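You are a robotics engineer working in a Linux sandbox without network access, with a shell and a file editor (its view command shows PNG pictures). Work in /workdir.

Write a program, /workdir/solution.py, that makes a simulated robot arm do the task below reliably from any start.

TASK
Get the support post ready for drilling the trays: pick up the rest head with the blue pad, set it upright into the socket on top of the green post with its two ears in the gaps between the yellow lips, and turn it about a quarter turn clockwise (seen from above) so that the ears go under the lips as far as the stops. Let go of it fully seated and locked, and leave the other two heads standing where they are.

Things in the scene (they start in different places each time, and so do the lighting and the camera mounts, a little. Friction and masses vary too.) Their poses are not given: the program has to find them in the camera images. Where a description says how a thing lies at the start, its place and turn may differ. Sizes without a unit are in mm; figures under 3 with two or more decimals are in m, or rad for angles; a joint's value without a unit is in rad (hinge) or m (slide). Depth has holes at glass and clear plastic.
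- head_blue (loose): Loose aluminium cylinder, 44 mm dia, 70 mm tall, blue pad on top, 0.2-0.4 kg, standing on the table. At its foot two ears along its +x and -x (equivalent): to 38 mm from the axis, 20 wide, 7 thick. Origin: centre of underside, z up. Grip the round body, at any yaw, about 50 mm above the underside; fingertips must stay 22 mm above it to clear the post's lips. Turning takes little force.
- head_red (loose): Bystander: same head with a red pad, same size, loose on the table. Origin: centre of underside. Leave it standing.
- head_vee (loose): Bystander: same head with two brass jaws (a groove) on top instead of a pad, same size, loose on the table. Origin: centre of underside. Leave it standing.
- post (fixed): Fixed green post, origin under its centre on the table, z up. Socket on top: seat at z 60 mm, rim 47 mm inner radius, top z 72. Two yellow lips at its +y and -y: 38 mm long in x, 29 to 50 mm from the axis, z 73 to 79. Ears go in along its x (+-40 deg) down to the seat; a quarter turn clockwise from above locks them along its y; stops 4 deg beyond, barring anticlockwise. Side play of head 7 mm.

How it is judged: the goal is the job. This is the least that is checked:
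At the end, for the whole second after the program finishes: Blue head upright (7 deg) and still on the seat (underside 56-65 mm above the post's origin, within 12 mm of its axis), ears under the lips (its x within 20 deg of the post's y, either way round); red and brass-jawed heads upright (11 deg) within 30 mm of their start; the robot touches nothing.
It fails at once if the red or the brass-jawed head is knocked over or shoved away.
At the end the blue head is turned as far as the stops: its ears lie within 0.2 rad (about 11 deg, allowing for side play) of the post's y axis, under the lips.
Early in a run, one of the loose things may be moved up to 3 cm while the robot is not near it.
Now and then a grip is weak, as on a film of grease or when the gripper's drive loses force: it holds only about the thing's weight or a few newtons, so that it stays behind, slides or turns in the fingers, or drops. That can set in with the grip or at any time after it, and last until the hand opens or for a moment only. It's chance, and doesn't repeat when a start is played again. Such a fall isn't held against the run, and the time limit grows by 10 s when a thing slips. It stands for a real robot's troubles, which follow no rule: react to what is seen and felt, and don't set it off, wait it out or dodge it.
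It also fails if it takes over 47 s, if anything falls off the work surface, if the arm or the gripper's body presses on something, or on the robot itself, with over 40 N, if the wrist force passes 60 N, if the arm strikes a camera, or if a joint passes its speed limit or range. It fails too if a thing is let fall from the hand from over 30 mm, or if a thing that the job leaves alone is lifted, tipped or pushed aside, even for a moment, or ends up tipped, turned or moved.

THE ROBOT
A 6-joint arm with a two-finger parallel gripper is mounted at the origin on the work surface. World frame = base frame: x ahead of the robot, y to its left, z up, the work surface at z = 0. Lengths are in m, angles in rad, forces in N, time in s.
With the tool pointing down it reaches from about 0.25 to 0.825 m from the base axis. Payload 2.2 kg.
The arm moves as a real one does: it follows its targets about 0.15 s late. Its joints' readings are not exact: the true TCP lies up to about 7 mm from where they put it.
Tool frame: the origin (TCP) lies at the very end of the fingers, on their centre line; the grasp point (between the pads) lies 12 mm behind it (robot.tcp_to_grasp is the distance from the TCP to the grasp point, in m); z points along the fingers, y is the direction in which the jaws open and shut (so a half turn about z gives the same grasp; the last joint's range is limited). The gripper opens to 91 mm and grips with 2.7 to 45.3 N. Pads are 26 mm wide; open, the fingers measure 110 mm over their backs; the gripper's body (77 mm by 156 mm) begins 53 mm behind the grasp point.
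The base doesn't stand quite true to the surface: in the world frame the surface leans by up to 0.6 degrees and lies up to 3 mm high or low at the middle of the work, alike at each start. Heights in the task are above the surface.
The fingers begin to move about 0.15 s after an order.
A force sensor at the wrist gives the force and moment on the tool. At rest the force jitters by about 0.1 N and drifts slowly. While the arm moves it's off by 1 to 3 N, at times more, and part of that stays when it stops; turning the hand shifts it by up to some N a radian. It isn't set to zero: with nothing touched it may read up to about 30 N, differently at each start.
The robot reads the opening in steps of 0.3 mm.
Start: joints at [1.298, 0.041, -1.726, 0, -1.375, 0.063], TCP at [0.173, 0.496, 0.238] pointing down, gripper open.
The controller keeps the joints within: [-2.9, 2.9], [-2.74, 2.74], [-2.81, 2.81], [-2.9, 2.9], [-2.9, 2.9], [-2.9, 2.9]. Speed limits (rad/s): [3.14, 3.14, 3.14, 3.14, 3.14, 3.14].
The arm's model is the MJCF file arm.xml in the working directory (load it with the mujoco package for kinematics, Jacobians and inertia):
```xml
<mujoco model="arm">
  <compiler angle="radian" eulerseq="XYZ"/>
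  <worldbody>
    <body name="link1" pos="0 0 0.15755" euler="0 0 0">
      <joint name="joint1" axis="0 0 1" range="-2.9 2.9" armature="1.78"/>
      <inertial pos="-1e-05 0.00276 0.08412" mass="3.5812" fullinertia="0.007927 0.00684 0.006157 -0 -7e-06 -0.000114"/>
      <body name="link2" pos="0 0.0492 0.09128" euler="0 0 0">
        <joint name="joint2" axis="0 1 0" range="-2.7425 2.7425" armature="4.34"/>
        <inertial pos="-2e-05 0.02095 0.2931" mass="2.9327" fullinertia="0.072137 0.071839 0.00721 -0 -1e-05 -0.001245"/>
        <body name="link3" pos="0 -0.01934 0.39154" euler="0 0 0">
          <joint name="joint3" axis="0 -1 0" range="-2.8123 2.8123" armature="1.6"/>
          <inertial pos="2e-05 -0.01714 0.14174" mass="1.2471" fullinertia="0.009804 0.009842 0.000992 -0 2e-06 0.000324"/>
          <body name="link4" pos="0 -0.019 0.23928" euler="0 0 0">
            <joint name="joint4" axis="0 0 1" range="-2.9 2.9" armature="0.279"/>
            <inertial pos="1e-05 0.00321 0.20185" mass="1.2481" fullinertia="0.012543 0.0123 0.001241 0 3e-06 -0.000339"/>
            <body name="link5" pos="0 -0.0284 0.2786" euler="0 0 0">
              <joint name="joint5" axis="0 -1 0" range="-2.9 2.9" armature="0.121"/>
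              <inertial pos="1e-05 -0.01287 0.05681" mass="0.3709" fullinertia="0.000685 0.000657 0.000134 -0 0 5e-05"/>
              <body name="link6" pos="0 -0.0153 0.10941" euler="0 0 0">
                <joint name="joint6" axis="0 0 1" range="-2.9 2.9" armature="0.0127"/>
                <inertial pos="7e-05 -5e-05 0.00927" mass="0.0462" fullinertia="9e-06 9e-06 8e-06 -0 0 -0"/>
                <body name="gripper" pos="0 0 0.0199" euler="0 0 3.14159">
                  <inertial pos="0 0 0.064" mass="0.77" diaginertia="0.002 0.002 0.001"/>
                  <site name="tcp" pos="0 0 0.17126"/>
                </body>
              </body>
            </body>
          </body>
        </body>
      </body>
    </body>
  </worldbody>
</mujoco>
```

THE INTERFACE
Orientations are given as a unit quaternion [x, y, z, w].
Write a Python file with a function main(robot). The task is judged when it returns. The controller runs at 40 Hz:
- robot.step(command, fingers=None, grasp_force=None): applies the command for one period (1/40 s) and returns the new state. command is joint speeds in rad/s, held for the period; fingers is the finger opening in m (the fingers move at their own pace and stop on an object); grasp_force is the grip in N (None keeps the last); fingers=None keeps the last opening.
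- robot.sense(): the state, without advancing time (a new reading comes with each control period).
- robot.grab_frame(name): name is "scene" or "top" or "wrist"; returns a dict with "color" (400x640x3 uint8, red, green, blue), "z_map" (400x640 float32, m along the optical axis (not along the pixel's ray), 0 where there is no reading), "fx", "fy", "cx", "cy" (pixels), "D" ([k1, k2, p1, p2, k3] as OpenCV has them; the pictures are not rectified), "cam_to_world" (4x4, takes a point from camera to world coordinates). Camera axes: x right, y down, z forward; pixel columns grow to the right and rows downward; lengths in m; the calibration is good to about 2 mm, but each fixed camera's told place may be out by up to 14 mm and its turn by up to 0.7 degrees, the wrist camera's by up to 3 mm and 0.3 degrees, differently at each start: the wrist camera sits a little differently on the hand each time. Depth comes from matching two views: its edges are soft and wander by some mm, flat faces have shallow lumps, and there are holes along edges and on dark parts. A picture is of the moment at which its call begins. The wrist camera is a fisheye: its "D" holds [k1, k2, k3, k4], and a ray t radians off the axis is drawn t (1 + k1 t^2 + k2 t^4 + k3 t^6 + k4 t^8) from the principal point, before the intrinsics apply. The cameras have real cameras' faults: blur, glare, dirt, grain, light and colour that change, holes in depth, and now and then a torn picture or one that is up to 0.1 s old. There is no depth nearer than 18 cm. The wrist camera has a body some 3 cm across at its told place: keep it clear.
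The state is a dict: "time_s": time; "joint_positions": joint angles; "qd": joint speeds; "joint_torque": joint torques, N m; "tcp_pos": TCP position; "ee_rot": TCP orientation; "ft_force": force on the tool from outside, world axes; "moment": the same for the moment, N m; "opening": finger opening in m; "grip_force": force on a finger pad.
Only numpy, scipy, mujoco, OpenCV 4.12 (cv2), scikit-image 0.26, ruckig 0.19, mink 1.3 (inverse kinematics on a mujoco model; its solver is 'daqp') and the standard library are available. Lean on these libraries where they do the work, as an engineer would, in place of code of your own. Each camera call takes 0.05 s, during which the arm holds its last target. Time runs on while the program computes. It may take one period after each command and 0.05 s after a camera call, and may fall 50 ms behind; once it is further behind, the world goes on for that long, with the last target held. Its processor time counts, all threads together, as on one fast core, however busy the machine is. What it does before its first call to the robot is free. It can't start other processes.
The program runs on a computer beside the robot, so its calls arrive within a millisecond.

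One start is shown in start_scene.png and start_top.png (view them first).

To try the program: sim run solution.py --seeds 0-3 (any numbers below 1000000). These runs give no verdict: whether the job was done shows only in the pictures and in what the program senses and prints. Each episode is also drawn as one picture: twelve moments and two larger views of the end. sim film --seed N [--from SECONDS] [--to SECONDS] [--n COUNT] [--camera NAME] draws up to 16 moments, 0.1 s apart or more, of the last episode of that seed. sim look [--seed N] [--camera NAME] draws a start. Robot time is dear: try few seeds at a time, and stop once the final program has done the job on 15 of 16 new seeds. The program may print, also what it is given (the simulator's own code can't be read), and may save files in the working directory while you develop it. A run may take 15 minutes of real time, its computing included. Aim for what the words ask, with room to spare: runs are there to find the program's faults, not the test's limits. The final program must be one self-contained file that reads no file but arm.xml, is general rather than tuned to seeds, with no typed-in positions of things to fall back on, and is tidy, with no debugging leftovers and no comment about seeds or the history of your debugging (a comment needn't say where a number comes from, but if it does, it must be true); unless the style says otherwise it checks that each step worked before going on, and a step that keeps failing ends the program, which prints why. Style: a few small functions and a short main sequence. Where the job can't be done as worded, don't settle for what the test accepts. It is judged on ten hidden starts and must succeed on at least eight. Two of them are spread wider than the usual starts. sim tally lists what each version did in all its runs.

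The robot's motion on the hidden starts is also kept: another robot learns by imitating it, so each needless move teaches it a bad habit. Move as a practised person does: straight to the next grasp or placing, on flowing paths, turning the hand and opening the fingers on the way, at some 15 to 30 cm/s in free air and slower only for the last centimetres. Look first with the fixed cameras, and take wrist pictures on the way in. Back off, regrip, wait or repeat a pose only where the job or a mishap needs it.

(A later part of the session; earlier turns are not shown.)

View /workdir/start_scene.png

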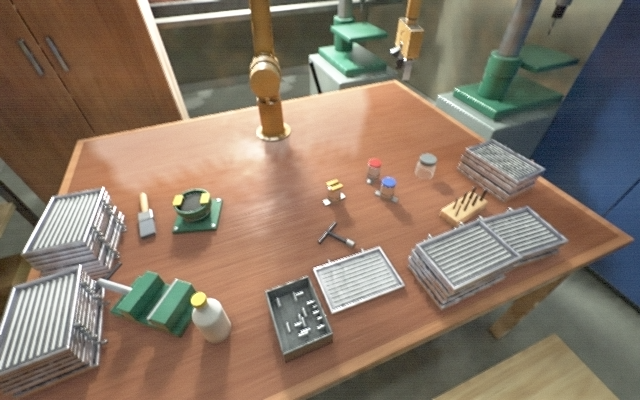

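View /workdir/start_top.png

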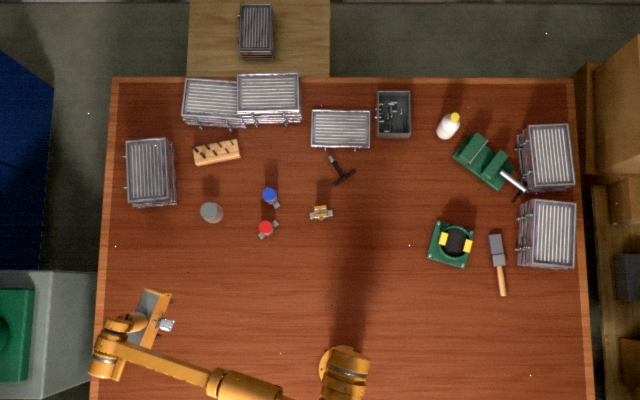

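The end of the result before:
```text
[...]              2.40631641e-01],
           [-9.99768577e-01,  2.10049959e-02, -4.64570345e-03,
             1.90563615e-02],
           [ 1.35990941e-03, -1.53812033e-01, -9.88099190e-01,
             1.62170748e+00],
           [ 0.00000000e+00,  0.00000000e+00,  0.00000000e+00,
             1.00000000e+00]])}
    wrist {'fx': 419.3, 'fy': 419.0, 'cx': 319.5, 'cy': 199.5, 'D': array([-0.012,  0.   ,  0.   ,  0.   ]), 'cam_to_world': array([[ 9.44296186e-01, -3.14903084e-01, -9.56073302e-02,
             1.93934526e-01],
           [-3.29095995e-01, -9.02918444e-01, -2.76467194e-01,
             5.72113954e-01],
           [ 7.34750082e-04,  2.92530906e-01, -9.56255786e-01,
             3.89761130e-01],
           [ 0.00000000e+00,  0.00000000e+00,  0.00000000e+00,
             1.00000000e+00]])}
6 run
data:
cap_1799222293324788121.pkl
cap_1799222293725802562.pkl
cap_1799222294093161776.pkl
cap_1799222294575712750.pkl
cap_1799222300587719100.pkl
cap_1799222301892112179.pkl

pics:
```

```bash
cd /workdir; cat > dev/v.py <<'E'
import pickle,glob,cv2,numpy as np
fs=sorted(glob.glob('data/cap_*.pkl'))
D=[pickle.load(open(f,'rb')) for f in fs]
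for n in('top','scene','wrist'):
    ims=[d[n]['color'][...,::-1] for d in D]
    cv2.imwrite(f'pics/all_{n}.png',np.vstack([np.hstack(ims[i:i+2]) for i in(0,2,4)]))
d=D[0]
o=[]
for n in('top','scene','wrist'):
    f=d[n];z=f['z_map'];v,u=np.mgrid[:400,:640]
    P=np.stack([(u-f['cx'])/f['fx']*z,(v-f['cy'])/f['fy']*z,z],-1)@f['cam_to_world'][:3,:3].T+f['cam_to_world'][:3,3]
    h=cv2.applyColorMap(np.clip((P[...,2]+.03)/.15*255,0,255).astype('u1'),cv2.COLORMAP_TURBO);h[z==0]=0
    o.append(np.hstack([f['color'][...,::-1],h]))
cv2.imwrite('pics/h.png',np.vstack(o))
E
python dev/v.py
```

View /workdir/pics/all_top.png

View /workdir/pics/all_scene.png

View /workdir/pics/h.png

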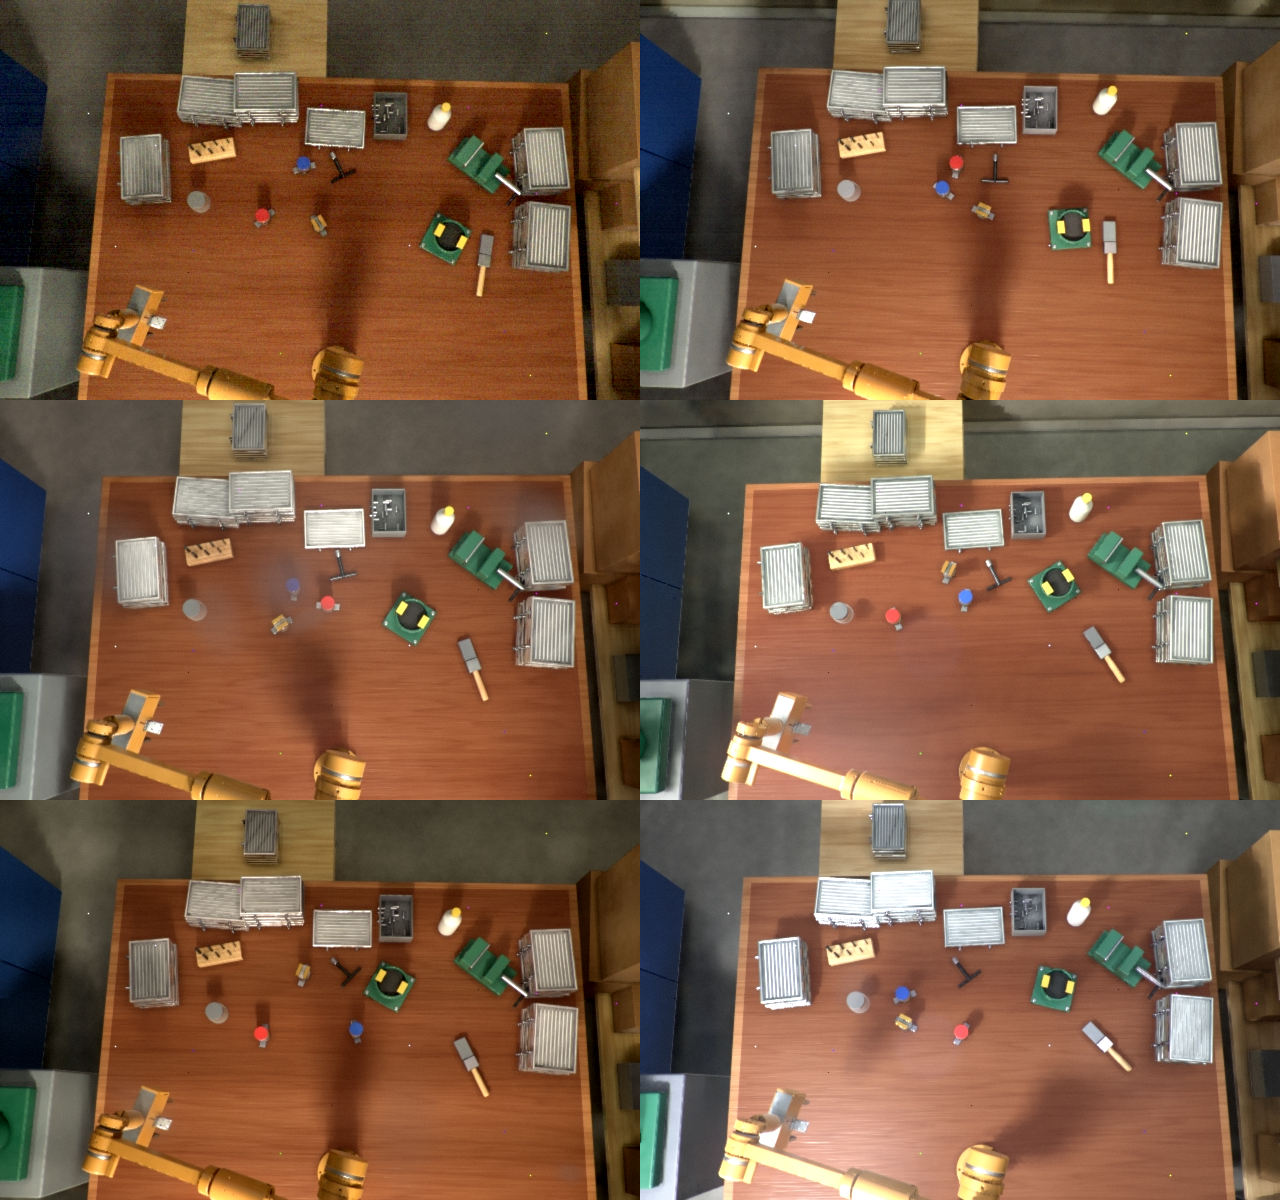

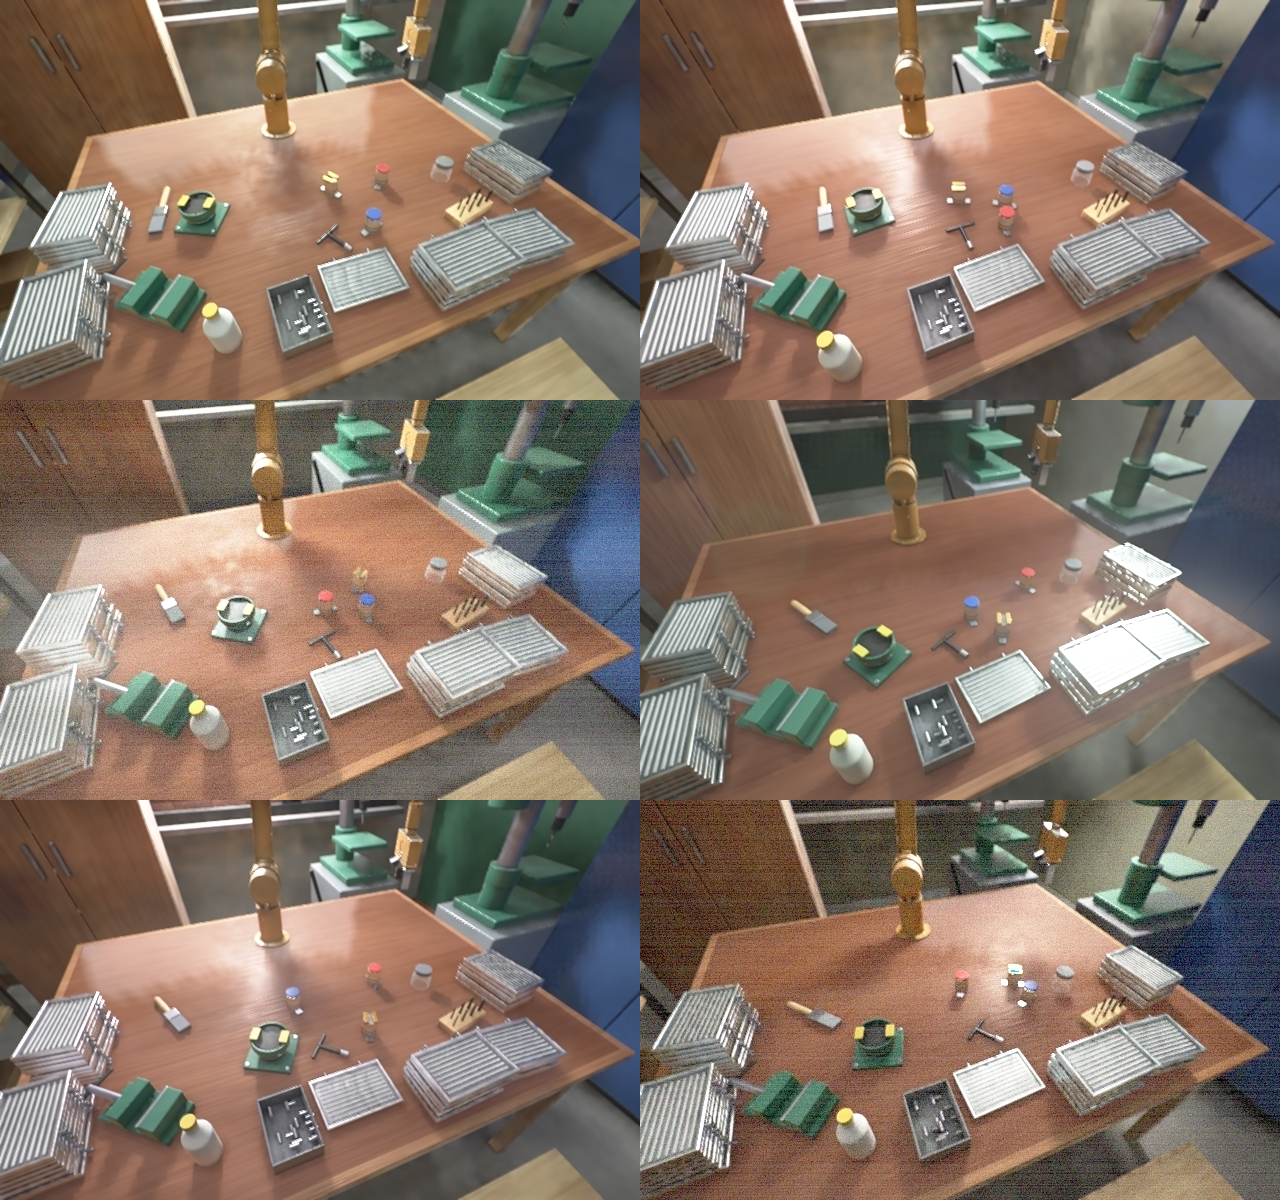

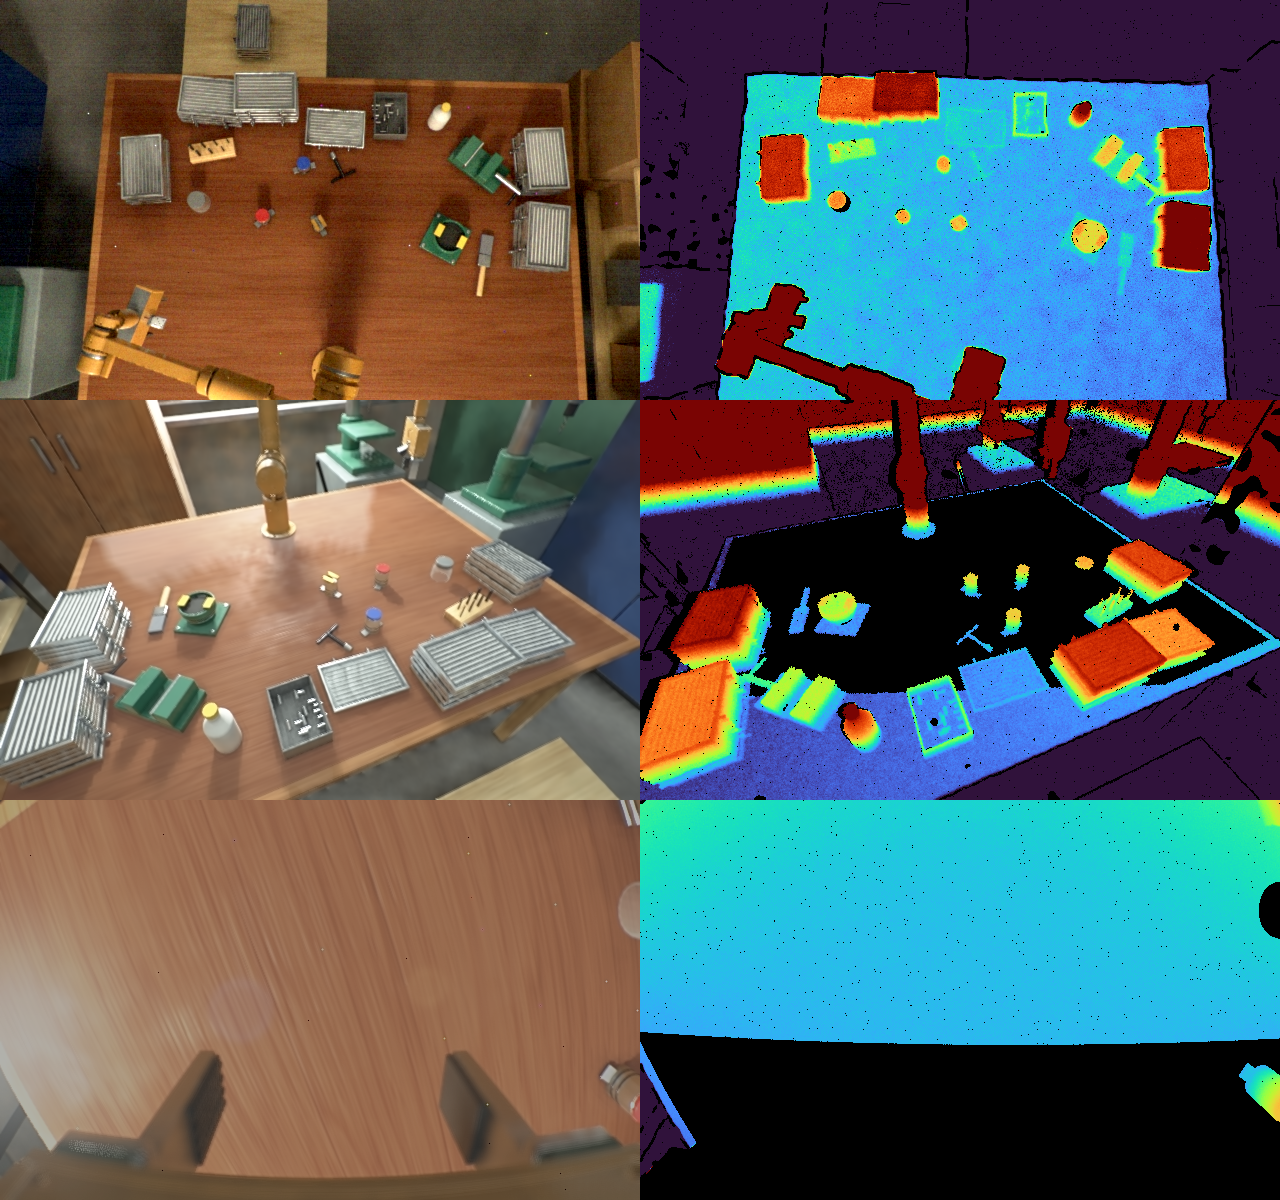

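```bash
cd /workdir; cat > dev/probe.py <<'E'
import numpy as np, pickle, time, cv2, mujoco
from scipy.spatial.transform import Rotation as Rot
m=mujoco.MjModel.from_xml_path('arm.xml'); d=mujoco.MjData(m)
def fk(q):
    d.qpos[:]=q; mujoco.mj_kinematics(m,d); mujoco.mj_comPos(m,d)
    J=np.zeros((6,6)); mujoco.mj_jacSite(m,d,J[:3],J[3:],0)
    return d.site_xpos[0].copy(), d.site_xmat[0].reshape(3,3).copy(), J
def Rz(y): return Rot.from_euler('xz',[np.pi,y]).as_matrix()
def main(robot):
    s=robot.sense(); f=robot.grab_frame('top'); c=f['color'].astype(float); z=f['z_map']
    v,u=np.mgrid[:400,:640]; T=f['cam_to_world']
    P=np.stack([(u-f['cx'])/f['fx']*z,(v-f['cy'])/f['fy']*z,z],-1)@T[:3,:3].T+T[:3,3]
    ok=(z>0)&(P[...,2]>.04)&(abs(P[...,1])<.45)&(P[...,0]>.3)&(P[...,0]<.66)
    b=np.median(P[ok&(c[...,2]>1.5*c[...,0])&(c[...,2]>1.3*c[...,1])],0)
    Y=P[ok&(c[...,1]>1.7*c[...,2])&(c[...,0]>150)&(c[...,1]>.75*c[...,0])&(P[...,1]<-.08)]; p=Y.mean(0)
    print(b,p)
    q=s['joint_positions'].copy(); log=[];fr=[]
    cur=np.r_[s['tcp_pos'],q[0]-q[5]]
    def step(qd,**k):
        s=robot.step(qd,**k); log.append((q.copy(),s)); return s
    def shot(tag): 
        s=robot.sense(); fr.append((tag,s,robot.grab_frame('wrist'),robot.sense()))
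    def go(g,Tm,every=0,**k):
        nonlocal cur,q
        n=int(Tm*40); g=np.array(g)
        for i in range(1,n+1):
            t=i/n; x=cur+(g-cur)*(10*t**3-15*t**4+6*t**5); qn=q.copy()
            for _ in range(2):
                pp,R,J=fk(qn); qn+=np.linalg.solve(J,np.r_[x[:3]-pp,Rot.from_matrix(Rz(x[3])@R.T).as_rotvec()])
            qd=(qn-q)*40; q=qn; step(qd,**k)
            if every and i%every==0: shot('mv')
        cur=g
    def rest(n,**k):
        for _ in range(n): step(np.zeros(6),**k)
    go([b[0],b[1],.17,.3],2.2,12); rest(16); shot('h170')
    go([b[0],b[1],.11,.3],.8); rest(16); shot('h110')
    go([p[0],p[1],.2,-.3],2.2,12); rest(16); shot('p200')
    go([p[0],p[1],.14,-.3],.8); rest(16); shot('p140')
    go([p[0],p[1],.14,-1.9],1.5); rest(16); shot('p140b')
    rest(40,fingers=0.04); shot('cl')
    pickle.dump((log,fr,f,b,p),open('data/probe_%d.pkl'%time.time_ns(),'wb'))
E
sim run dev/probe.py --seeds 1
cat > dev/v2.py <<'E'
import pickle,glob,cv2,numpy as np
log,fr,f,b,p=pickle.load(open(sorted(glob.glob('data/probe_*'))[-1],'rb'))
np.set_printoptions(precision=4,suppress=True,linewidth=200)
for q,s in log[:110:2]: print(round(s['time_s'],3),q[0].round(4),s['joint_positions'][0].round(4),s['qd'][0].round(3),s['ft_force'],s['moment'])
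print([ (round(s['time_s'],3),round(s['opening'],4)) for q,s in log[-41:]])
from scipy.spatial.transform import Rotation as Rot
ims=[]
for t,s,g,s2 in fr:
    T=np.eye(4);T[:3,:3]=Rot.from_quat(s['ee_rot']).as_matrix();T[:3,3]=s['tcp_pos']
    print(t,s['time_s'],s2['time_s'],(np.linalg.inv(T)@g['cam_to_world'])[:3,3],s['tcp_pos'],s['ft_force'],s['moment'])
    im=g['color'][...,::-1].copy();cv2.putText(im,t,(5,20),0,.7,(255,255,255));ims.append(im)
print(np.linalg.inv(T)@g['cam_to_world'])
ims=[ims[i] for i in (2,3,4,7,8,12,13,14,16,17,18,19)]
cv2.imwrite('pics/w.png',np.vstack([np.hstack(ims[i:i+3]) for i in range(0,12,3)]))
E
python dev/v2.py
```

View /workdir/pics/w.png

```text
seed 1: ran (13.4 s, 0.55 s of it while the program computed)
  peaks (forces smoothed over 0.04 s; joint_speed as a share of its limit): {'wrist_N': 1.49, 'joint_speed': 0.62}
  printed:
    [0.53550821 0.06582814 0.0577588 ] [ 0.57563584 -0.22638323  0.0605564 ]
seed 1 drawn, picture: /workdir/pics/film_7_1.png
1 run
0.292 1.2977 1.2976 -0.001 [ 0.6269 -4.596  -2.0403] [-0.054   0.0127 -0.0467]
0.342 1.2973 1.2976 -0.001 [ 0.8563 -4.6372 -1.7741] [-0.0511  0.0192 -0.0531]
0.392 1.2962 1.2976 0.0 [ 0.6199 -4.5178 -2.0614] [-0.053   0.0094 -0.0614]
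0.442 1.2937 1.2976 -0.001 [ 0.6016 -4.6446 -2.0359] [-0.052   0.0157 -0.0553]
0.492 1.2895 1.2976 -0.002 [ 0.5896 -4.5723 -2.2686] [-0.0325  0.0194 -0.0469]
0.542 1.2833 1.2966 -0.037 [ 0.5456 -3.4806 -1.5797] [-0.0155  0.0373 -0.0561]
0.642 1.2747 1.2895 -0.089 [ 0.6571 -4.3784 -2.3206] [-0.0411  0.0051 -0.0463]
0.692 1.2634 1.2851 -0.098 [ 0.4648 -4.0214 -2.5869] [-0.0531  0.0359 -0.0518]
0.742 1.2493 1.2793 -0.141 [ 0.0876 -3.6375 -2.7014] [-0.0262  0.046  -0.0516]
0.792 1.2321 1.2709 -0.198 [-0.0073 -3.7248 -1.9866] [-0.0176  0.0497 -0.0487]
0.842 1.2117 1.2594 -0.261 [-0.1924 -3.9166 -1.5416] [-0.0106  0.0601 -0.049 ]
0.892 1.1879 1.2447 -0.326 [-0.0418 -4.4837 -2.0101] [-0.0285  0.0421 -0.0543]
0.992 1.1605 1.2073 -0.365 [ 1.027  -5.711  -1.9445] [-0.0969 -0.0389 -0.055 ]
1.042 1.1296 1.1906 -0.331 [-0.6018 -5.0378 -0.6427] [-0.0447  0.0447 -0.061 ]
1.092 1.095 1.1723 -0.413 [-1.7693 -3.3926 -1.6136] [ 0.0001  0.0688 -0.0527]
1.142 1.0569 1.149 -0.521 [-2.0438 -4.0707 -3.2688] [ 0.0006  0.0633 -0.0522]
1.192 1.0154 1.1204 -0.623 [-1.2941 -4.3811 -2.8775] [-0.0078  0.0526 -0.0559]
1.242 0.9707 1.087 -0.711 [-1.1947 -4.6741 -2.1329] [-0.0187  0.0552 -0.0554]
1.342 0.9233 1.0108 -0.708 [ 1.482  -6.1676 -1.0626] [-0.1475 -0.0804 -0.0647]
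1.392 0.8735 0.9789 -0.615 [ 0.2054 -4.5467 -2.4352] [-0.0656  0.037  -0.0609]
1.442 0.8219 0.9462 -0.71 [ 0.904  -3.5014 -3.0284] [ 0.0035  0.0809 -0.0652]
1.492 0.7692 0.9075 -0.838 [-1.8668 -3.9511 -1.4708] [-0.0061  0.0651 -0.0704]
1.542 0.7161 0.8631 -0.934 [-1.9623 -4.5464 -1.4389] [-0.0145  0.0645 -0.0686]
1.592 0.6634 0.8147 -0.995 [-3.2128 -2.7512 -3.2072] [-0.0256  0.0519 -0.0556]
1.692 0.6117 0.7149 -0.878 [-1.2619 -7.479  -2.5289] [-0.1717 -0.0674 -0.0606]
1.742 0.5617 0.6761 -0.725 [-3.2005 -5.0385 -2.6288] [-0.0561  0.0238 -0.0715]
1.792 0.5141 0.639 -0.775 [-4.2347 -3.6528 -0.6886] [-0.0147  0.0654 -0.0595]
1.842 0.4691 0.5984 -0.844 [-2.3567 -4.4109  1.1772] [-0.0163  0.0585 -0.0671]
1.892 0.4273 0.5552 -0.876 [-3.6028 -5.522  -0.655 ] [-0.0391  0.0687 -0.0693]
1.942 0.3889 0.5113 -0.873 [-0.6067 -3.6512 -3.0928] [-0.066   0.0388 -0.0733]
2.042 0.354 0.4294 -0.685 [-2.6541 -6.317  -1.6765] [-0.1521 -0.0625 -0.0762]
2.092 0.3226 0.3998 -0.536 [-2.34   -5.5569 -2.5407] [-0.0689  0.0233 -0.0832]
2.142 0.2949 0.3734 -0.529 [-3.4973 -3.1267 -2.3872] [-0.0334  0.0568 -0.0766]
2.192 0.2707 0.3467 -0.537 [-2.3901 -3.5033 -2.7261] [-0.0479  0.0547 -0.08  ]
2.242 0.25 0.3201 -0.523 [-1.6752 -4.4861 -2.7374] [-0.047   0.0407 -0.0882]
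2.292 0.2325 0.2947 -0.487 [-2.1501 -5.0426 -0.8628] [-0.0583  0.0257 -0.0799]
2.392 0.2181 0.2519 -0.339 [-2.857  -5.7106 -1.1468] [-0.1107 -0.0206 -0.0853]
2.442 0.2067 0.2377 -0.243 [-4.6978 -6.1384 -2.0303] [-0.0733  0.0325 -0.0825]
2.492 0.1979 0.2263 -0.216 [-3.9269 -4.8212 -2.1212] [-0.0625  0.0507 -0.083 ]
2.542 0.1915 0.2161 -0.195 [-4.4722 -4.9281 -1.9544] [-0.0553  0.0402 -0.0823]
2.592 0.1873 0.2069 -0.169 [-3.9586 -4.5993 -2.0005] [-0.0554  0.0343 -0.0899]
2.642 0.1847 0.1993 -0.136 [-3.6277 -5.1886 -1.4716] [-0.0656  0.0157 -0.0872]
2.742 0.1836 0.1893 -0.064 [-4.4989 -5.9267 -1.4546] [-0.0637  0.0358 -0.0864]
2.792 0.1832 0.1868 -0.037 [-4.4039 -5.3717 -1.6521] [-0.05    0.0423 -0.0829]
2.842 0.1832 0.1853 -0.02 [-4.3176 -5.2454 -2.0024] [-0.0508  0.033  -0.0843]
2.892 0.1832 0.1846 -0.011 [-4.5771 -5.2743 -1.8331] [-0.0462  0.0519 -0.0886]
2.942 0.1832 0.1843 -0.003 [-4.8919 -5.3376 -1.8878] [-0.0508  0.0455 -0.0774]
2.992 0.1832 0.1841 -0.003 [-4.7484 -5.3336 -2.0297] [-0.0494  0.0553 -0.1001]
3.042 0.1832 0.184 -0.0 [-4.6763 -5.3523 -2.1898] [-0.0409  0.0459 -0.0892]
3.092 0.1832 0.1839 -0.001 [-4.6131 -4.9994 -2.0153] [-0.0321  0.0468 -0.0901]
3.142 0.1832 0.1838 -0.001 [-4.5626 -5.24   -2.0462] [-0.0395  0.046  -0.0819]
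3.192 0.1832 0.1837 -0.001 [-4.4643 -5.289  -2.1812] [-0.0363  0.0409 -0.0808]
3.292 0.1832 0.1836 -0.001 [-4.2545 -4.89   -2.165 ] [-0.0389  0.0497 -0.0852]
3.342 0.1832 0.1835 -0.002 [-4.5932 -5.0146 -2.1189] [-0.0479  0.0553 -0.0841]
3.392 0.1832 0.1834 -0.001 [-4.6454 -5.2469 -1.9969] [-0.0472  0.0523 -0.0848]
[(10.667, 0.0913), (10.742, 0.0913), (10.767, 0.0913), (10.792, 0.0913), (10.817, 0.0913), (10.842, 0.0913), (10.867, 0.0913), (10.892, 0.0906), (10.917, 0.0889), (10.942, 0.0869), (10.967, 0.0845), (10.992, 0.0821), (11.017, 0.0793), (11.042, 0.0766), (11.067, 0.0739), (11.092, 0.0711), (11.117, 0.0684), (11.142, 0.0657), (11.167, 0.0629), (11.192, 0.0602), (11.217, 0.0575), (11.242, 0.0544), (11.267, 0.0516), (11.292, 0.0489), (11.317, 0.0462), (11.342, 0.0438), (11.367, 0.0421), (11.392, 0.0414), (11.417, 0.0407), (11.442, 0.0404), (11.467, 0.0404), (11.492, 0.04), (11.517, 0.04), (11.542, 0.04), (11.567, 0.04), (11.592, 0.04), (11.617, 0.04), (11.642, 0.04), (11.667, 0.04), (11.692, 0.04), (11.717, 0.04)]
mv 0.5667 0.6167 [ 0.0792 -0.0054 -0.1523] [0.1738 0.4947 0.2384] [ 0.8163 -3.6421 -1.2715] [-0.0095  0.0351 -0.0576]
mv 0.9167 0.9667 [ 0.0792 -0.0054 -0.1523] [0.1972 0.4673 0.234 ] [-0.7003 -4.01   -2.4737] [-0.02    0.0429 -0.0496]
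mv 1.2667 1.3167 [ 0.0792 -0.0054 -0.1523] [0.2562 0.3985 0.2235] [-0.206  -3.7483 -1.4019] [-0.0285  0.0616 -0.0549]
mv 1.6167 1.6667 [ 0.0792 -0.0054 -0.1523] [0.3416 0.2979 0.2078] [-3.1447 -2.7026 -4.2948] [-0.0171  0.0236 -0.0641]
mv 1.9667 2.0167 [ 0.0792 -0.0054 -0.1523] [0.426  0.1899 0.1886] [-3.1969 -3.9322 -1.5317] [-0.0517  0.04   -0.0745]
mv 2.3167 2.3667 [ 0.0792 -0.0054 -0.1522] [0.4934 0.1092 0.1762] [-2.2928 -5.1532 -1.3364] [-0.0616  0.0244 -0.0932]
mv 2.6667 2.7167 [ 0.0792 -0.0054 -0.1523] [0.5291 0.0717 0.1714] [-4.0836 -5.4127 -1.1384] [-0.0657  0.0258 -0.0839]
h170 3.2167 3.2667 [ 0.0792 -0.0054 -0.1522] [0.5358 0.0662 0.1709] [-4.4435 -5.1011 -1.8946] [-0.0429  0.0425 -0.0912]
h110 4.4667 4.5167 [ 0.0792 -0.0054 -0.1523] [0.5363 0.066  0.1111] [-4.4954 -5.1252 -2.1898] [-0.05    0.0553 -0.0888]
mv 4.8167 4.8667 [ 0.0792 -0.0054 -0.1523] [0.5363 0.0647 0.111 ] [-4.4401 -4.8188 -2.177 ] [-0.0319  0.0513 -0.0877]
mv 5.1667 5.2167 [ 0.0792 -0.0054 -0.1523] [0.5354 0.0459 0.1112] [-4.9694 -5.265  -2.0701] [-0.0177  0.049  -0.0879]
mv 5.5167 5.5667 [ 0.0792 -0.0129 -0.1501] [ 0.5445 -0.0009  0.13  ] [-5.3692 -4.6223 -0.8944] [-0.0225  0.0543 -0.1042]
mv 5.8667 5.9167 [ 0.0792 -0.0054 -0.1523] [ 0.5548 -0.0697  0.1552] [-5.3677 -4.4054 -1.8303] [-0.0209  0.0627 -0.0947]
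mv 6.2167 6.2667 [ 0.0792 -0.0054 -0.1523] [ 0.5643 -0.1417  0.1775] [-6.8044 -2.8922 -0.5079] [-0.0406  0.0549 -0.0998]
mv 6.5667 6.6167 [ 0.0792 -0.0054 -0.1523] [ 0.5719 -0.1965  0.1925] [-7.5298 -3.198  -1.8158] [-0.0404  0.0602 -0.1095]
mv 6.9167 6.9667 [ 0.0792 -0.0054 -0.1523] [ 0.5755 -0.2225  0.1996] [-7.9749 -3.1629 -2.3106] [-0.0451  0.0558 -0.1083]
p200 7.4667 7.5167 [ 0.0792 -0.0054 -0.1523] [ 0.576  -0.2265  0.2009] [-7.1931 -3.5832 -1.6795] [-0.0267  0.0705 -0.1122]
p140 8.7167 8.7667 [ 0.0792 -0.0054 -0.1523] [ 0.5762 -0.2267  0.1412] [-7.4809 -3.3328 -2.0649] [-0.0168  0.0548 -0.1175]
p140b 10.6667 10.7167 [ 0.0792 -0.0054 -0.1522] [ 0.5761 -0.2267  0.141 ] [-6.2257  5.03   -1.6861] [ 0.0232  0.0302 -0.1242]
cl 11.7167 11.7667 [ 0.0792 -0.0054 -0.1522] [ 0.5761 -0.2264  0.1405] [-6.1688  4.6492 -1.8623] [ 0.0174  0.0181 -0.1255]
[[ 0.0005 -0.9567 -0.2909  0.0792]
 [ 1.      0.0002  0.0009 -0.0054]
 [-0.0008 -0.2909  0.9567 -0.1522]
 [ 0.      0.      0.      1.    ]]
```

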